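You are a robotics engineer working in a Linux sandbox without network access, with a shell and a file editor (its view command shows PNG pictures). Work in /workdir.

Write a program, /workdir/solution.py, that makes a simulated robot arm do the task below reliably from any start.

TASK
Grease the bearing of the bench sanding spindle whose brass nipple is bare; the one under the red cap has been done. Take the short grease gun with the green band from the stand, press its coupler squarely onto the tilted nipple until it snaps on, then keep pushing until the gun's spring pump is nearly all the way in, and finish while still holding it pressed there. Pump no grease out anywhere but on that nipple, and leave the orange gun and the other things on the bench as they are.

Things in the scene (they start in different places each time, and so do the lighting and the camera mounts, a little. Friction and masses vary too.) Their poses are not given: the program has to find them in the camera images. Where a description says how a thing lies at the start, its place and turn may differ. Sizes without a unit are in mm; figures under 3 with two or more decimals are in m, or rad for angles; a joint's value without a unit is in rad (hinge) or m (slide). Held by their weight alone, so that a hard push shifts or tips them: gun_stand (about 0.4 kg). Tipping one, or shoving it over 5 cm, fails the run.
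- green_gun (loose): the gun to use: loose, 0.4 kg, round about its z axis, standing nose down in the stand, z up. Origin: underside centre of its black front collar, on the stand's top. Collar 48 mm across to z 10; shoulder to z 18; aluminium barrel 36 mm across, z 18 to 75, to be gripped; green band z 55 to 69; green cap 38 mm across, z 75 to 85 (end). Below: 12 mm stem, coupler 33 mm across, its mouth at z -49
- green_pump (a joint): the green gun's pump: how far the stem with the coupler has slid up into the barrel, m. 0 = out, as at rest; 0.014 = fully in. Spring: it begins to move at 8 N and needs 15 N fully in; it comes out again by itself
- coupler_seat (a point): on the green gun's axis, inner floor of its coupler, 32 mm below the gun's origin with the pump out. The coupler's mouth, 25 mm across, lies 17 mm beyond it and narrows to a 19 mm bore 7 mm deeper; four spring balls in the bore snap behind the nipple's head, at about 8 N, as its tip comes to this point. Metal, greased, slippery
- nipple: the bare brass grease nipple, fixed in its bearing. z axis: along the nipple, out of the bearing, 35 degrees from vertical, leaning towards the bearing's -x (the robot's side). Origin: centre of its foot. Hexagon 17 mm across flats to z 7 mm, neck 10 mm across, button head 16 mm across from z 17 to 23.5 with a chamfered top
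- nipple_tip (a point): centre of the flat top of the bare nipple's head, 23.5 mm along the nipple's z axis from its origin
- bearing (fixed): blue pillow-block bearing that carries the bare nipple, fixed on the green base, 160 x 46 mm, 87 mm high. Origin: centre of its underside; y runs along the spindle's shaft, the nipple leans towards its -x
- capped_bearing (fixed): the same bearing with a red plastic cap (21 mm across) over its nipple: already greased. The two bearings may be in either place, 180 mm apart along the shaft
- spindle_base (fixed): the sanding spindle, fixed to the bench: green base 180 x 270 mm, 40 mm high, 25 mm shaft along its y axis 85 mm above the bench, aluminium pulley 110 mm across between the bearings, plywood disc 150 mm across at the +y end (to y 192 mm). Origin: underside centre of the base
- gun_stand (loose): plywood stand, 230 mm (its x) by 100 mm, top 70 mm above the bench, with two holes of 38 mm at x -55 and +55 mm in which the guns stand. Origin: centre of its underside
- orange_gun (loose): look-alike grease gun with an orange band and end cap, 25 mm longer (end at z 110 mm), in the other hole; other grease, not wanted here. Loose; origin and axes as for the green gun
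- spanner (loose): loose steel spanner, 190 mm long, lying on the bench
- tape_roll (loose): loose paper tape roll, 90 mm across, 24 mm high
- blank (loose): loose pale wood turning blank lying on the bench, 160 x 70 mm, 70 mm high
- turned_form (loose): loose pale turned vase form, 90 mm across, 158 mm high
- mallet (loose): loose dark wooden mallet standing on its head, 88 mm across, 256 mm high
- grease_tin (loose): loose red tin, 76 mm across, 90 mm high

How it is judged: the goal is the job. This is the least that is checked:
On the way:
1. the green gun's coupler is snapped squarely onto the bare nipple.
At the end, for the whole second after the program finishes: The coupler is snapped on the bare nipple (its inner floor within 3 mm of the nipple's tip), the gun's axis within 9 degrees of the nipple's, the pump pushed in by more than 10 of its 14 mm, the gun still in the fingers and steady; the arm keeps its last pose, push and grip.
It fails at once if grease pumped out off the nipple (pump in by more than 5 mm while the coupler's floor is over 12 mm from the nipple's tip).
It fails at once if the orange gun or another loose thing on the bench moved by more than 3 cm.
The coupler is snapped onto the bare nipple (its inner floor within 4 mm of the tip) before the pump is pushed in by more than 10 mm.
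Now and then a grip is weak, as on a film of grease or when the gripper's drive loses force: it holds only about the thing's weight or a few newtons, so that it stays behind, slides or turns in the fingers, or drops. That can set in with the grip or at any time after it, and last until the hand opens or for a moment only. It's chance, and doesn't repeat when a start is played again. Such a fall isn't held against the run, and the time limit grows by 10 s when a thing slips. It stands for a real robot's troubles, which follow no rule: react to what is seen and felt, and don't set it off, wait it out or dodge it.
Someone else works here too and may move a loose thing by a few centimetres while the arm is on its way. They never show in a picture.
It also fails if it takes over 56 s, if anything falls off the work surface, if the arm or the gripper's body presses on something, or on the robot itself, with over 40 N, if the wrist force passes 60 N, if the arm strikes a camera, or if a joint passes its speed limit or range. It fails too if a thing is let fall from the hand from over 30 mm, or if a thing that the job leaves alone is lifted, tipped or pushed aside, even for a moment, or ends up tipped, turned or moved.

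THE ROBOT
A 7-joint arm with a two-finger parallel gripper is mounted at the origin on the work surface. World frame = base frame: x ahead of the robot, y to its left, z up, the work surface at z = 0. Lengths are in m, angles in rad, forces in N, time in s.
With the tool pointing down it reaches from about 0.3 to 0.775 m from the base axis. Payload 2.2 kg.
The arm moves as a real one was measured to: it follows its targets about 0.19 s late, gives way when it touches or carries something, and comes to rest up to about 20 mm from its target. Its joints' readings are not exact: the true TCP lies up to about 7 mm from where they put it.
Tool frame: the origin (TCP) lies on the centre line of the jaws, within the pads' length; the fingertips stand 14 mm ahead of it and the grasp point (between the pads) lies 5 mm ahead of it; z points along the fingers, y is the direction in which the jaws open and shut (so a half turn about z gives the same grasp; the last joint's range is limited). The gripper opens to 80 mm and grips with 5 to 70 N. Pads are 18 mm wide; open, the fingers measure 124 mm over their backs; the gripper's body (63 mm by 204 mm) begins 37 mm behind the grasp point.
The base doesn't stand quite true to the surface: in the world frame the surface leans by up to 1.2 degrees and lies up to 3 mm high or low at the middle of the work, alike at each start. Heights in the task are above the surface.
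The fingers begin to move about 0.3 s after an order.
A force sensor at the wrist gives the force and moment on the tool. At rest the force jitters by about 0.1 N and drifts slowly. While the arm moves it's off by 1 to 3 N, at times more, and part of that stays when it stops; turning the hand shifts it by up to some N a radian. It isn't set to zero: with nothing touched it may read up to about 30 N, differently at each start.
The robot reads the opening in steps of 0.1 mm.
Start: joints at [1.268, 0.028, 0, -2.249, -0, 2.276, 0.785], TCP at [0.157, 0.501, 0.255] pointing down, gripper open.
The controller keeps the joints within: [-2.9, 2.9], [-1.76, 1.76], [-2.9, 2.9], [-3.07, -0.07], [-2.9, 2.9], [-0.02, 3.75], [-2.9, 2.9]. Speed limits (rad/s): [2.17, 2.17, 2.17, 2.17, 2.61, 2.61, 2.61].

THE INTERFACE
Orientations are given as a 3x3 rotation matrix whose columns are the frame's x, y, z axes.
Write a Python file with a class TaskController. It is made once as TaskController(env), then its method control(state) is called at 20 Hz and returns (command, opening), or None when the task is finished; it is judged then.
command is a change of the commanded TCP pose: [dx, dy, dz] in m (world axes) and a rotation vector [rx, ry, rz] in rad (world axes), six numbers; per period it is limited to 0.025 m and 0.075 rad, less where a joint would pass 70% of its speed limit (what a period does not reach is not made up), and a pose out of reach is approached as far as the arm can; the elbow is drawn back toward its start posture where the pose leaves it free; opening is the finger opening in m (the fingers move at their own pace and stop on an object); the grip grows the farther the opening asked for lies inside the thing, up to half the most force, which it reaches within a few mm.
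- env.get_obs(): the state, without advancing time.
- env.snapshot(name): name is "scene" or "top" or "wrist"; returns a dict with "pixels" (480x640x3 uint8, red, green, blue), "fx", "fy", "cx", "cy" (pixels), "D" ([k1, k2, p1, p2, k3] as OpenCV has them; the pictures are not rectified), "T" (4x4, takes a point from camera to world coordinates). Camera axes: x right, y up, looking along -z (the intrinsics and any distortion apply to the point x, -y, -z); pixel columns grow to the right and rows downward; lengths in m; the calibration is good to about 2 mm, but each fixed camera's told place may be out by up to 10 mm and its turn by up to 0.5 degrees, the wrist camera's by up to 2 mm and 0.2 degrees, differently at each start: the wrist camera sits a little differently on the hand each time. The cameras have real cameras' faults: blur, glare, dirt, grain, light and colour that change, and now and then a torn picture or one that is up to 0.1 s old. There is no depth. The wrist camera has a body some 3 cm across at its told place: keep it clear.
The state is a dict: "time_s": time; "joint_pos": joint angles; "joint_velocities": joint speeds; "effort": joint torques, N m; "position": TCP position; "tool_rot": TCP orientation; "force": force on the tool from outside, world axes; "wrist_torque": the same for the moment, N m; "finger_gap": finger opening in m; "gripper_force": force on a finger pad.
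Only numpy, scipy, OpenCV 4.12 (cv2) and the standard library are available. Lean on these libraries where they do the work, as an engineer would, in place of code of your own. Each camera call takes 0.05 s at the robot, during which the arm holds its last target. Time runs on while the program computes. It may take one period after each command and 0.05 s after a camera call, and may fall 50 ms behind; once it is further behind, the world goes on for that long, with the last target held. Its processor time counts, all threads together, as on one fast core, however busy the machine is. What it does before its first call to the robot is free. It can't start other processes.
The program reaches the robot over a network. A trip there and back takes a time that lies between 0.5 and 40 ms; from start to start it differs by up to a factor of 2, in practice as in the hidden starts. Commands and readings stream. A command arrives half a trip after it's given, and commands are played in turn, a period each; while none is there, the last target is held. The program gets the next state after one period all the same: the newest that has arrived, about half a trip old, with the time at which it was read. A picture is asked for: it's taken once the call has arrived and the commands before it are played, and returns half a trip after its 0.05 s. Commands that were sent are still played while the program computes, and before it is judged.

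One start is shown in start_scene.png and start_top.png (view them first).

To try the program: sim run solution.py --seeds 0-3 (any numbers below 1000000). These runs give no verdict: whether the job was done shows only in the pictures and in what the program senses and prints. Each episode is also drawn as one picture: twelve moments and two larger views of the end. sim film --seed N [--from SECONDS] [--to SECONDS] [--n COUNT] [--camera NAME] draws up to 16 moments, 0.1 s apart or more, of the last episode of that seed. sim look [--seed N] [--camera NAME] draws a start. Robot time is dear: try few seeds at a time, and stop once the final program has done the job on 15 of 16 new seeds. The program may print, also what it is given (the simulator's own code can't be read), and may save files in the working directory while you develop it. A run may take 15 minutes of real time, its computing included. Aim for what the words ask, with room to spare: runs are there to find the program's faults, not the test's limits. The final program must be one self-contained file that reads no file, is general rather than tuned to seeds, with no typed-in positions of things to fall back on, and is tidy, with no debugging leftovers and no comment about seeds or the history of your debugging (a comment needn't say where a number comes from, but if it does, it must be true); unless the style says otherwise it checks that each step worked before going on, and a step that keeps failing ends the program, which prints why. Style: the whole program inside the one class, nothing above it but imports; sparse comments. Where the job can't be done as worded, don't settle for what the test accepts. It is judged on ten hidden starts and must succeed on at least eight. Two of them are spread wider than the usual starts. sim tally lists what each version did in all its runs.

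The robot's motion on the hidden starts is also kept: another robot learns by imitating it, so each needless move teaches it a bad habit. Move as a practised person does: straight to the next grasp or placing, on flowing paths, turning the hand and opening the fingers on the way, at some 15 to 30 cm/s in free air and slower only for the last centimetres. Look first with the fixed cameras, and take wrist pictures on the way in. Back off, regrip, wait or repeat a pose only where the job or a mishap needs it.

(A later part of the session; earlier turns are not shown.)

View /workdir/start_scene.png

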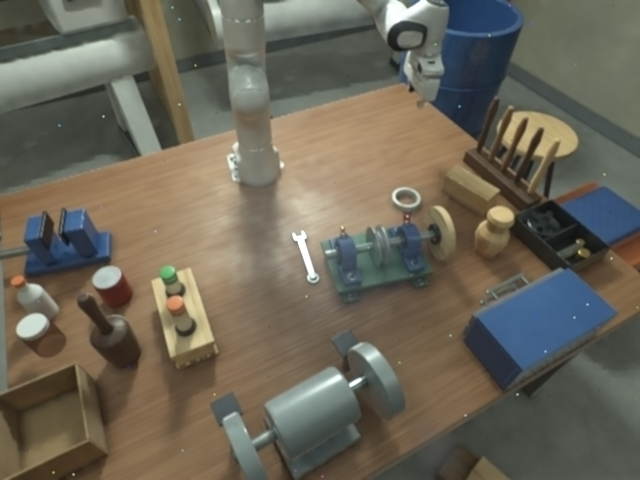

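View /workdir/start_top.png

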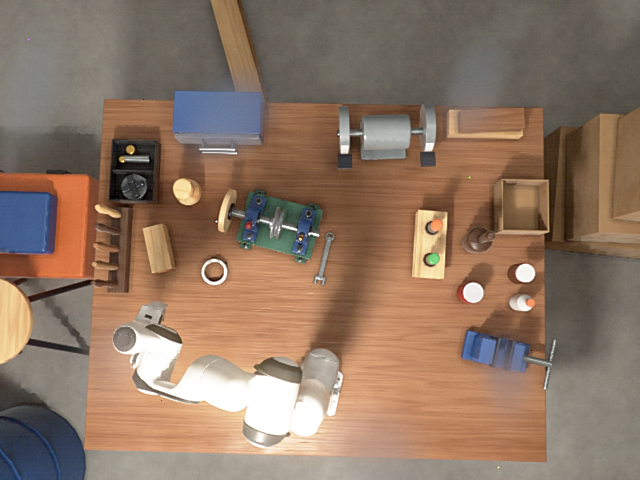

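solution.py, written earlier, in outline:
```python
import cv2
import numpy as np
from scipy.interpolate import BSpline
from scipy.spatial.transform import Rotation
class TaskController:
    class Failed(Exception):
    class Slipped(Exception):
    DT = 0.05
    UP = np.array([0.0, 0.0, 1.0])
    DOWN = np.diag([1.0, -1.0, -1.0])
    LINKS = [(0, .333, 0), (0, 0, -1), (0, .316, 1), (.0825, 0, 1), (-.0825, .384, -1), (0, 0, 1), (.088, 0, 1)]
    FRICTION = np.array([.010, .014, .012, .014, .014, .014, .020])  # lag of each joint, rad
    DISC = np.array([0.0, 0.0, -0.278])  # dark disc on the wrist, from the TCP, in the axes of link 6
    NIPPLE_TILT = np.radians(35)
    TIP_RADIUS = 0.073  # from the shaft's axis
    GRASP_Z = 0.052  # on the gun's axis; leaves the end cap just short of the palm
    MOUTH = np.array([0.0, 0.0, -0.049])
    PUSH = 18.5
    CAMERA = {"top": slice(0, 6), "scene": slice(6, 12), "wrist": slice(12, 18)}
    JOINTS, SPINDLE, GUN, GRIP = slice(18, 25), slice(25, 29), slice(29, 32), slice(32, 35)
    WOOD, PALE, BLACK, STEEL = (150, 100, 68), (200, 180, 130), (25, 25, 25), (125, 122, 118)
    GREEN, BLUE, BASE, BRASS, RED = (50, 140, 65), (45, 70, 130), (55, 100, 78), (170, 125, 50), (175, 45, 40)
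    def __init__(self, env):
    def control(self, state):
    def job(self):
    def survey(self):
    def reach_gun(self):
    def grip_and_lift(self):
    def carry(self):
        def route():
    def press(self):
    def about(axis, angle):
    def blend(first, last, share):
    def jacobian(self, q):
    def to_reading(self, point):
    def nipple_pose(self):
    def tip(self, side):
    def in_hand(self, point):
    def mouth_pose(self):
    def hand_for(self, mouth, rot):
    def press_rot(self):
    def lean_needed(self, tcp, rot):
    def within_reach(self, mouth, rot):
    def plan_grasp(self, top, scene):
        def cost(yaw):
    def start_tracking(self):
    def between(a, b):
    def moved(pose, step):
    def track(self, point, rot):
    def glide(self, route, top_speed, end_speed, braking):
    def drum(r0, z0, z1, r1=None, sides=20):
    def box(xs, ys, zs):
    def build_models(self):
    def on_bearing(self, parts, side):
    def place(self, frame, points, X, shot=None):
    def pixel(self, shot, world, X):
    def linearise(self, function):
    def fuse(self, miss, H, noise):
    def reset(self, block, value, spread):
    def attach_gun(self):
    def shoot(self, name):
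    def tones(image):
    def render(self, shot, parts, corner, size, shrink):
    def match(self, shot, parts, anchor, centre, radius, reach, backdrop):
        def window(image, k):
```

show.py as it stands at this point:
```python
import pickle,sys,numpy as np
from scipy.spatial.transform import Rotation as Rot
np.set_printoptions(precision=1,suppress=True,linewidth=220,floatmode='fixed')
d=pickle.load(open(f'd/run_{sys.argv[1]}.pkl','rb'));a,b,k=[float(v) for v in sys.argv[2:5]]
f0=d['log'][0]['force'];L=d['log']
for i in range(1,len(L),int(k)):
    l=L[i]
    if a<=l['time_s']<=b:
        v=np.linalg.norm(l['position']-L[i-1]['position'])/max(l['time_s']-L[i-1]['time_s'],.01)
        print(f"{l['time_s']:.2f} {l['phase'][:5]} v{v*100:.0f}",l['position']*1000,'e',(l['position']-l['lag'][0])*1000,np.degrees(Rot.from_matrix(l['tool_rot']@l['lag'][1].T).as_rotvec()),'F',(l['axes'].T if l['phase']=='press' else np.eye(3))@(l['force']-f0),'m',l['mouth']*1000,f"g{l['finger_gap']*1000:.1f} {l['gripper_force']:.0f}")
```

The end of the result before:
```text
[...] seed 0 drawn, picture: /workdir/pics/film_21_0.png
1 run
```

```bash
cd /workdir; python3 show.py 08c3e 0 12.6 4; python3 show.py 08c3e 12.6 20 2
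```

View /workdir/pics/film_21_0.png

```text
0.50 reach v0 [156.5 500.8 251.7] e [-0.2  0.2 -0.0] [0.0 0.0 0.0] F [-0.0 -0.0  0.0] m [-331.0  205.0  295.9] g80.5 0
0.70 reach v3 [158.7 500.0 251.6] e [-3.2  4.9 -0.7] [-0.0 -0.0 -0.2] F [-1.2  0.3  0.1] m [-325.8  209.0  291.8] g80.5 0
0.90 reach v12 [174.4 491.6 249.9] e [-2.1 12.0 -4.0] [-0.3  0.1 -0.6] F [-0.9  0.3 -0.4] m [-311.8  206.8  279.7] g80.0 0
1.10 reach v19 [200.0 470.5 251.0] e [-0.9 18.3 -5.5] [-0.4  0.2 -0.1] F [-0.4  0.7 -0.4] m [-285.5  195.4  262.7] g80.0 0
1.30 reach v27 [233.1 435.6 255.4] e [ 0.2 21.8 -4.7] [-0.4  0.2  1.0] F [-1.4  0.5 -0.3] m [-247.8  173.7  241.7] g80.0 0
1.50 reach v30 [270.3 389.6 259.9] e [ 4.4 19.0 -4.0] [-0.3  0.1  1.2] F [ 0.7  1.2 -0.1] m [-203.8  142.9  216.4] g80.0 0
1.70 reach v29 [303.4 340.2 263.0] e [ 6.3 15.5 -4.9] [-0.1  0.2  2.3] F [ 0.5  0.1 -0.1] m [-163.1  107.5  191.6] g80.0 0
1.90 reach v28 [331.2 289.8 265.4] e [ 6.1 13.3 -6.3] [-0.1  0.2  3.0] F [ 1.3 -0.3 -0.1] m [-126.5   69.4  168.9] g80.0 0
2.10 reach v28 [354.7 238.4 268.7] e [ 5.5 12.2 -6.7] [-0.2  0.4  3.4] F [ 0.8 -0.1  0.7] m [-92.4  28.8 149.2] g80.0 0
2.30 reach v28 [374.1 185.3 272.4] e [ 5.9 11.5 -6.5] [-0.1  0.5  3.6] F [1.4 0.5 0.7] m [-60.8 -14.8 131.5] g80.0 0
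2.56 reach v28 [390.9 114.4 276.7] e [ 9.8 -5.3 -5.4] [-0.1  0.6  0.6] F [ 1.9 -2.2  0.5] m [-26.7 -76.6 112.8] g80.0 0
2.76 reach v21 [394.5  72.2 279.4] e [ 7.5  7.9 -5.7] [0.1 0.6 2.9] F [ 2.6  0.6 -1.1] m [ -11.3 -115.4  105.2] g80.0 0
2.96 reach v29 [394.6  19.8 281.3] e [ 9.8 11.0 -6.3] [-0.0  0.7  3.1] F [ 1.7 -1.3  0.5] m [   4.2 -164.9   96.8] g80.0 0
3.16 reach v29 [386.8 -38.3 283.7] e [10.0  8.1 -5.7] [0.1 0.8 2.6] F [ 1.4 -2.2 -0.7] m [  15.3 -222.2   91.9] g80.0 0
3.36 reach v28 [374.3 -93.5 286.3] e [ 7.1  8.0 -4.1] [0.3 0.4 2.0] F [ 2.1 -3.7 -0.1] m [  22.5 -278.1   90.1] g80.0 0
3.62 reach v18 [ 358.6 -154.5  290.3] e [1.0 0.9 0.6] [ 0.3 -0.3 -0.2] F [ 1.1 -3.1 -1.0] m [  29.7 -340.6   89.9] g80.0 0
3.88 reach v16 [ 348.1 -202.7  291.7] e [-1.4  0.3  5.7] [ 0.2 -0.8 -0.8] F [ 1.9 -2.9 -0.1] m [  33.9 -389.2   87.6] g80.0 0
4.14 reach v15 [ 341.0 -244.3  283.8] e [-4.0 -9.1 12.7] [-0.6 -0.7 -0.9] F [ 1.4 -5.2  0.8] m [  35.1 -430.8   76.7] g70.3 0
4.46 reach v15 [ 340.9 -247.8  243.2] e [-2.6 -3.2 -1.5] [ 0.4  0.6 -0.7] F [ 2.3 -2.6 -0.8] m [  11.7 -433.0   43.6] g69.9 0
4.72 reach v9 [ 340.5 -245.8  213.3] e [-2.4  1.7 -6.1] [ 0.6  1.1 -0.3] F [ 1.5 -2.9 -0.4] m [  -6.6 -430.9   20.0] g69.9 0
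4.98 reach v6 [ 339.3 -247.1  194.9] e [-3.3  1.2 -2.8] [ 0.5  1.0 -0.4] F [ 1.7 -3.1  0.2] m [ -17.1 -433.5    5.3] g69.9 0
5.24 reach v6 [ 339.8 -246.7  177.9] e [-2.8  1.7 -1.8] [ 0.3  0.7 -0.2] F [ 1.5 -3.5  0.1] m [ -26.3 -433.2   -8.9] g69.9 0
5.44 reach v6 [ 341.6 -246.6  166.8] e [-1.0  1.5  1.6] [ 0.1  0.4 -0.1] F [ 1.3 -3.1  0.4] m [ -31.0 -432.7  -19.3] g69.9 0
5.64 reach v6 [ 342.6 -247.6  155.2] e [-0.1  0.4  1.9] [-0.0  0.2 -0.1] F [ 1.0 -3.0 -0.0] m [ -36.4 -433.5  -29.6] g69.9 0
5.84 reach v5 [ 343.0 -248.3  144.4] e [ 0.4 -0.3  0.7] [-0.1  0.2 -0.0] F [ 1.8 -3.3 -0.2] m [ -41.9 -434.1  -38.9] g69.9 0
6.04 reach v4 [ 343.7 -248.0  135.4] e [ 1.0 -0.1 -0.4] [-0.2  0.1  0.1] F [ 1.8 -3.0  0.1] m [ -46.7 -433.6  -46.6] g69.9 0
6.24 reach v3 [ 343.2 -248.4  128.3] e [ 0.6 -0.5 -1.2] [-0.1  0.1 -0.0] F [ 1.2 -3.0 -0.0] m [ -51.0 -434.2  -52.2] g69.9 0
6.44 grip_ v0 [ 342.6 -249.1  124.9] e [-0.1 -1.2 -2.2] [-0.1  0.1 -0.1] F [ 1.8 -3.2  0.5] m [ -53.3 -435.0  -54.8] g69.9 0
6.64 grip_ v1 [ 343.0 -248.4  124.8] e [ 0.4 -0.5 -1.7] [-0.0  0.1 -0.0] F [ 1.6 -3.1  0.2] m [ -53.1 -434.1  -55.0] g68.3 0
6.84 grip_ v0 [ 343.5 -247.9  124.9] e [ 0.9 -0.0 -1.4] [0.0 0.0 0.0] F [ 1.5 -2.8  0.0] m [ -52.8 -433.4  -55.1] g50.1 0
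7.04 carry v0 [ 343.4 -248.5  125.7] e [ 0.8 -0.7 -1.0] [ 0.0 -0.1 -0.1] F [ 1.8 -2.7 -2.8] m [ -82.5 -433.7  -96.1] g35.4 35
7.24 carry v0 [ 343.3 -248.8  125.8] e [ 0.7 -0.9 -8.4] [ 0.0 -0.1 -0.1] F [ 1.5 -2.4 -4.8] m [ -82.4 -433.9  -96.0] g35.4 35
7.57 carry v9 [ 341.5 -251.4  143.7] e [ -1.2  -3.5 -11.8] [ 0.2 -0.4 -0.0] F [ 1.4 -2.7 -3.8] m [ -72.4 -436.6  -80.2] g35.4 33
7.77 carry v14 [ 343.0 -252.6  166.4] e [  0.3  -4.6 -25.4] [ 0.3 -0.7  0.1] F [ 0.6 -2.4 -5.8] m [ -57.4 -436.8  -62.6] g35.4 35
8.03 carry v25 [ 351.9 -255.0  225.4] e [  9.9  -7.4 -12.7] [ 0.5 -1.1  0.3] F [ 2.2 -3.1 -4.1] m [ -14.9 -435.6  -20.4] g35.4 35
8.22 carry v21 [ 349.7 -251.8  266.9] e [  9.5 -12.7 -17.5] [ 1.0 -0.2  0.2] F [ 1.1 -3.7 -3.7] m [   7.6 -433.3   14.5] g35.4 35
8.43 carry v24 [ 351.3 -228.6  304.2] e [  9.2 -26.3  -5.2] [1.1 1.0 0.6] F [ 0.9 -5.3 -2.3] m [  26.9 -411.9   46.7] g35.4 35
8.62 carry v31 [ 358.1 -174.5  321.4] e [ 13.7 -20.4   2.5] [1.3 2.1 0.5] F [ 1.8 -4.6 -4.3] m [  32.2 -359.4   64.6] g35.4 35
8.82 carry v28 [ 359.1 -116.4  323.7] e [ 12.9 -13.5   2.6] [1.4 2.8 0.4] F [ 1.7 -2.4 -5.3] m [  25.3 -304.9   73.7] g35.4 35
9.03 carry v27 [356.9 -62.3 321.2] e [  8.9 -11.3   1.6] [1.3 3.0 0.3] F [ 1.4 -3.2 -2.7] m [  15.7 -255.3   79.7] g35.4 35
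9.22 carry v26 [354.0 -10.0 316.7] e [ 4.1 -8.4  0.8] [0.9 2.7 0.3] F [ 1.0 -2.6 -4.5] m [   5.9 -207.2   84.8] g35.4 35
9.43 carry v21 [351.4  35.8 311.6] e [-1.2 -6.2 -0.4] [0.3 2.0 0.3] F [ 1.4 -1.9 -2.2] m [  -3.2 -165.1   89.0] g35.4 35
9.68 carry v14 [350.6  80.4 305.9] e [-5.5  1.1 -2.6] [-0.5  0.7  0.5] F [ 1.7 -1.7 -3.2] m [ -11.7 -123.7   91.2] g35.4 35
9.88 carry v14 [352.8 103.6 306.0] e [-7.2 -7.7  0.0] [-0.5  0.1  0.5] F [ 1.0 -3.3 -3.3] m [ -11.9 -100.6   93.9] g35.4 35
10.15 carry v11 [356.6 140.0 305.0] e [-7.9  1.4  1.3] [-0.5 -0.5  0.7] F [ 1.4 -0.8 -3.7] m [-18.0 -65.0  97.6] g35.4 35
10.42 carry v7 [362.0 161.2 302.3] e [-8.3 -0.7  0.4] [-0.3 -0.2  0.7] F [ 1.2 -2.4 -2.8] m [-21.3 -43.5  96.6] g35.4 35
10.68 carry v7 [368.7 180.7 300.4] e [-7.8 -0.6  0.5] [-0.5 -0.1  0.6] F [ 1.5 -2.8 -2.4] m [-22.6 -23.0  95.3] g35.4 35
10.93 carry v6 [376.4 197.5 297.9] e [-7.4  3.5  2.9] [-0.4 -0.2  0.5] F [ 1.3 -2.6 -3.3] m [-22.7  -4.7  92.1] g35.4 35
11.20 carry v6 [386.7 199.9 288.4] e [-5.4  4.6  2.2] [-0.4 -0.1  0.4] F [ 0.7 -1.6 -3.3] m [-21.2   1.2  79.1] g35.4 35
11.47 carry v5 [395.3 193.3 276.0] e [-4.5 -0.2 -1.3] [-0.3  0.4  0.2] F [ 1.2 -2.8 -3.9] m [-20.7  -2.5  63.0] g35.4 35
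11.78 carry v4 [405.9 192.7 269.1] e [-1.2  1.5 -0.8] [0.1 0.0 0.2] F [ 1.7 -2.6 -3.0] m [-16.0   1.2  51.5] g35.4 35
12.05 carry v3 [413.6 190.9 264.7] e [-0.7  2.2  0.2] [0.1 0.0 0.2] F [ 1.3 -2.3 -3.6] m [-12.1   2.2  43.4] g35.4 35
12.32 carry v3 [420.1 187.9 261.1] e [-0.9  1.6  0.2] [0.1 0.1 0.2] F [ 1.2 -2.1 -3.2] m [-8.5  1.5 36.4] g35.4 35
12.57 carry v3 [426.4 185.1 258.1] e [-0.3  0.8  0.4] [0.1 0.0 0.0] F [ 1.5 -2.0 -3.1] m [-4.3  0.9 30.0] g35.4 35
12.68 carry v3 [428.5 184.1 256.8] e [-0.7  0.8  0.8] [ 0.1  0.0 -0.0] F [ 1.2 -2.4 -3.1] m [-3.3  0.6 27.6] g35.4 35
12.78 carry v3 [430.2 183.1 255.0] e [-1.0  0.5  0.9] [ 0.1  0.0 -0.1] F [ 1.3 -2.1 -3.2] m [-2.6  0.2 25.0] g35.4 35
12.88 carry v3 [432.0 182.1 253.0] e [-1.1  0.2  0.6] [ 0.1  0.0 -0.1] F [ 1.1 -2.3 -2.9] m [-2.1 -0.2 22.3] g35.4 35
12.97 carry v3 [433.7 181.3 251.1] e [-1.0 -0.0  0.3] [ 0.1  0.0 -0.1] F [ 1.6 -2.7 -2.9] m [-1.6 -0.4 19.6] g35.4 35
13.07 carry v2 [435.6 180.7 249.4] e [-0.7 -0.1  0.3] [ 0.1  0.0 -0.1] F [ 1.7 -2.3 -3.0] m [-1.0 -0.3 17.1] g35.4 35
13.18 carry v2 [437.3 180.3 247.8] e [-0.3 -0.0  0.3] [ 0.1 -0.0 -0.1] F [ 1.3 -2.3 -2.8] m [-0.4 -0.1 14.9] g35.4 35
13.28 carry v2 [438.7 179.7 246.3] e [-0.0 -0.1  0.3] [ 0.0  0.0 -0.1] F [ 1.1 -2.3 -3.4] m [-0.0 -0.1 12.7] g35.4 35
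13.38 carry v2 [439.7 179.0 244.5] e [-0.1 -0.5 -0.0] [-0.0  0.0 -0.1] F [ 1.3 -2.2 -3.1] m [-0.1 -0.6 10.6] g35.4 35
13.47 press v2 [440.3 178.2 242.8] e [-0.3 -1.0 -0.5] [-0.1  0.1 -0.1] F [-0.4 -1.8 -3.2] m [-0.3 -1.3  8.7] g35.4 35
13.57 press v2 [440.9 177.4 241.3] e [-0.5 -1.4 -0.7] [-0.1  0.1 -0.1] F [-0.3 -1.9 -3.8] m [-0.5 -1.9  7.0] g35.4 35
13.68 press v1 [441.8 177.3 240.3] e [-0.5 -1.3 -0.4] [-0.1  0.1 -0.1] F [-0.1 -1.9 -3.6] m [-0.3 -1.7  5.7] g35.4 35
13.78 press v1 [442.9 177.7 239.8] e [-0.2 -0.6  0.3] [-0.1 -0.0 -0.1] F [ 0.0 -2.0 -3.5] m [ 0.3 -0.8  4.7] g35.4 35
13.88 press v1 [444.1 178.1 239.1] e [0.1 0.1 0.9] [-0.1 -0.1 -0.0] F [-0.2 -1.6 -3.3] m [0.8 0.1 3.7] g35.4 35
13.97 press v2 [444.9 178.1 237.9] e [0.1 0.4 0.9] [-0.0 -0.1 -0.0] F [-0.1 -1.8 -2.6] m [0.7 0.4 2.3] g35.4 35
14.07 press v2 [445.2 177.5 236.0] e [-0.3  0.2  0.2] [-0.1  0.0 -0.0] F [ 0.1 -1.4 -3.3] m [-0.1 -0.0  0.4] g35.4 35
14.18 press v2 [445.5 176.7 234.0] e [-0.9 -0.4 -0.6] [-0.1  0.1 -0.0] F [-0.3 -1.7 -3.4] m [-1.0 -0.8 -1.5] g35.4 35
14.28 press v1 [446.2 176.2 232.6] e [-1.0 -0.6 -0.7] [-0.0  0.1 -0.0] F [-0.2 -2.1 -3.7] m [-1.1 -1.0 -3.1] g35.4 35
14.38 press v2 [447.6 176.3 232.2] e [-0.3 -0.2  0.1] [ 0.0 -0.0 -0.0] F [ 0.0 -2.1 -3.5] m [-0.1 -0.3 -4.2] g35.4 35
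14.47 press v2 [449.3 176.6 232.1] e [0.5 0.4 1.2] [ 0.0 -0.2 -0.0] F [ 0.1 -1.8 -3.5] m [ 1.3  0.6 -5.1] g35.4 35
14.57 press v1 [450.5 176.5 231.4] e [0.9 0.6 1.8] [-0.0 -0.2 -0.0] F [ 0.2 -1.8 -3.4] m [ 2.0  1.0 -6.3] g35.4 35
14.68 press v2 [450.7 175.9 229.6] e [0.9 0.0 0.3] [-0.1 -0.1 -0.1] F [-0.2 -1.8 -3.7] m [ 1.2  0.3 -8.1] g35.4 35
14.78 press v2 [450.7 174.8 227.7] e [ 0.6 -0.9 -1.2] [-0.1  0.1 -0.1] F [ 0.5 -2.1 -3.6] m [ 0.2 -0.9 -9.8] g35.4 35
14.88 press v2 [450.9 173.3 226.6] e [ 0.3 -2.2 -1.6] [-0.2  0.2 -0.1] F [-0.0 -2.2 -3.2] m [ -0.1  -2.4 -11.1] g35.4 35
14.97 press v3 [452.3 173.4 225.2] e [ 1.0 -1.9 -2.0] [-0.2  0.0  0.1] F [-0.3 -1.1  0.3] m [  0.4  -1.6 -13.0] g35.4 35
15.07 press v3 [454.5 174.2 223.1] e [ 2.4 -0.8 -2.7] [-0.1 -0.2 -0.0] F [-0.1 -2.3 -0.5] m [  1.1   0.1 -15.8] g35.4 35
15.18 press v5 [456.4 172.7 218.9] e [ 2.9 -1.8 -4.8] [-0.2 -0.1 -0.4] F [-0.3 -1.4 -3.6] m [  0.5  -1.3 -20.4] g35.4 35
15.28 press v4 [458.8 172.3 215.7] e [ 3.3 -1.5 -5.1] [-0.3 -0.1 -0.1] F [-0.5 -4.1  7.5] m [  0.7  -0.8 -24.4] g35.4 35
15.38 press v6 [461.9 172.0 211.6] e [ 4.4 -1.0 -6.0] [-0.4 -0.0  0.3] F [-0.3 -5.8 10.2] m [  0.8   0.4 -29.5] g35.4 35
15.47 press v6 [465.4 170.6 206.7] e [ 5.4 -1.2 -7.0] [0.0 0.1 0.3] F [ -1.7 -12.6  51.6] m [  0.8   0.8 -35.6] g35.4 35
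15.57 press v8 [472.5 172.8 208.3] e [10.2  2.6 -1.4] [ 0.7 -0.8  0.5] F [  2.8 -14.2  47.9] m [  7.6   7.1 -37.6] g36.0 36
15.68 press v10 [481.8 171.7 211.1] e [17.8  3.0  4.3] [ 0.6 -1.7  0.4] F [ 7.6 -8.9 40.7] m [ 18.5   9.5 -40.5] g36.7 36
15.78 press v6 [488.0 168.8 213.0] e [22.3  1.7  8.5] [ 0.3 -2.3  0.2] F [ 9.0 -6.4 36.7] m [ 26.4   8.5 -42.8] g36.7 35
15.88 press v2 [490.2 167.3 213.6] e [22.8  1.8 10.8] [ 0.4 -2.5 -0.0] F [10.1 -5.8 37.9] m [ 29.0   7.8 -43.8] g36.5 35
```

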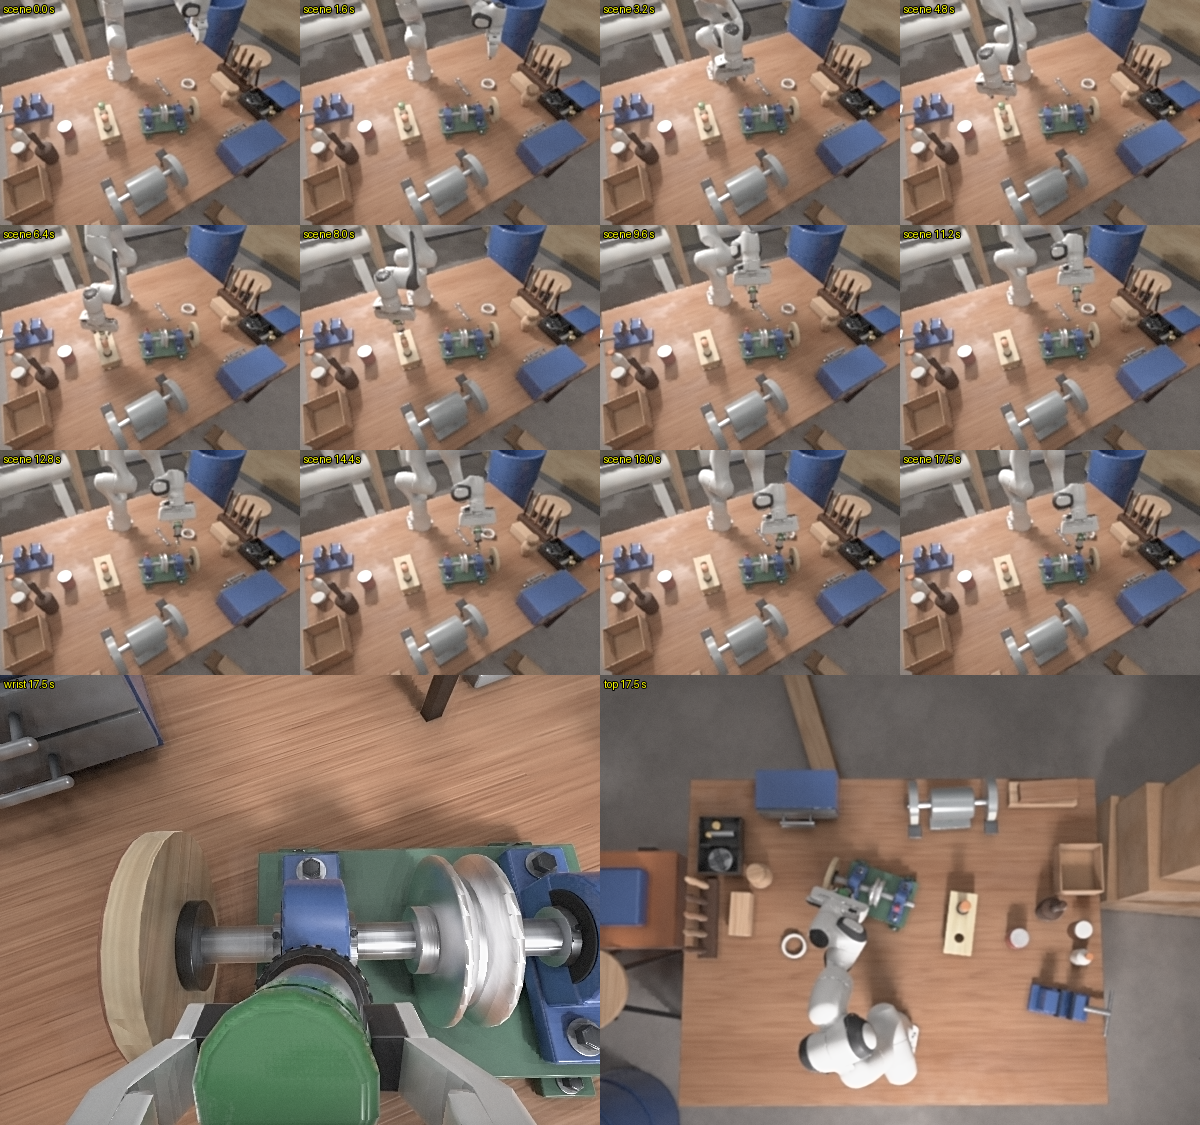

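```bash
cd /workdir; cat > viz.py <<'E'
import pickle,cv2,numpy as np,sys
from solution import TaskController as TC
tiles=[]
class V(TC):
    def match(s,shot,parts,anchor,centre,radius,reach,backdrop):
        sc,shrink=super().match(shot,parts,anchor,centre,radius,reach,backdrop)
        _,v,_,(j,i)=cv2.minMaxLoc(sc); sh=(np.array([j,i])-len(sc)//2)*shrink
        half=radius*shot['fx']/np.linalg.norm(anchor-shot['T'][:3,3])*1.15; k=300/(2*half)
        c=np.round(centre)
        M=np.array([[k,0,150-k*(c[0]+sh[0])],[0,k,150-k*(c[1]+sh[1])]])
        im=cv2.warpAffine(((shot['pixels']/255.)**.75*255).astype(np.uint8),M,(300,300),flags=cv2.INTER_CUBIC)
        col,cov,hid=s.render(shot,parts,c-150/k,300,1/k)
        e=cv2.Canny(col.astype(np.uint8),20,40)>0; ov=im.copy(); ov[e&~hid]=(255,255,0)
        im=np.hstack([im,ov])[...,::-1].copy(); cv2.putText(im,f"{shot['name']} {v:.2f}",(3,16),0,.55,(255,255,255),2); tiles.append(im)
        return sc,shrink
def save(cols=3):
    while len(tiles)%cols: tiles.append(tiles[0]*0)
    cv2.imwrite('a.png',np.vstack([np.hstack(tiles[i:i+cols]) for i in range(0,len(tiles),cols)]))
if __name__=='__main__':
    d=pickle.load(open(f'd/run_{sys.argv[1]}.pkl','rb'));c=V(None);c.side=d['side'];S=d['shots']
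    c.first={s['name']:s['pixels'] for s in S[:2]}
    print([(i,s['name'],s['phase'],round(s['t'],1)) for i,s in enumerate(S)])
    for a in sys.argv[2:]:
        i,f=a.split(':');s=S[int(i)];src=S[max(int(i),2)];c.x=src['x'].copy();c.P=src['P'].copy()
        {'b':c.see_bearings,'s':c.see_standing_gun,'h':c.see_held_gun,'n':c.see_nipple,'d':c.see_disc}[f](s)
    save()
E
python3 viz.py 08c3e 0:b 1:b 0:s 1:s 3:s 8:s 9:d 21:d 21:h 23:h 22:h 20:n 12:h
```

View /workdir/a.png

```text
[(0, 'top', 'survey', 0.0), (1, 'scene', 'survey', 0.0), (2, 'top', 'reach_gun', 2.5), (3, 'scene', 'reach_gun', 3.4), (4, 'wrist', 'reach_gun', 3.7), (5, 'top', 'reach_gun', 3.9), (6, 'wrist', 'reach_gun', 4.1), (7, 'scene', 'reach_gun', 4.3), (8, 'wrist', 'reach_gun', 4.6), (9, 'top', 'reach_gun', 4.8), (10, 'wrist', 'reach_gun', 5.0), (11, 'wrist', 'carry', 7.3), (12, 'scene', 'carry', 7.5), (13, 'wrist', 'carry', 7.9), (14, 'scene', 'carry', 9.5), (15, 'wrist', 'carry', 10.0), (16, 'top', 'carry', 10.2), (17, 'wrist', 'carry', 10.5), (18, 'scene', 'carry', 10.7), (19, 'wrist', 'carry', 11.0), (20, 'top', 'carry', 11.2), (21, 'wrist', 'carry', 11.5), (22, 'scene', 'carry', 11.7), (23, 'wrist', 'carry', 11.9), (24, 'top', 'carry', 12.1), (25, 'scene', 'carry', 12.4), (26, 'wrist', 'job', 15.9), (27, 'scene', 'job', 15.9)]
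```

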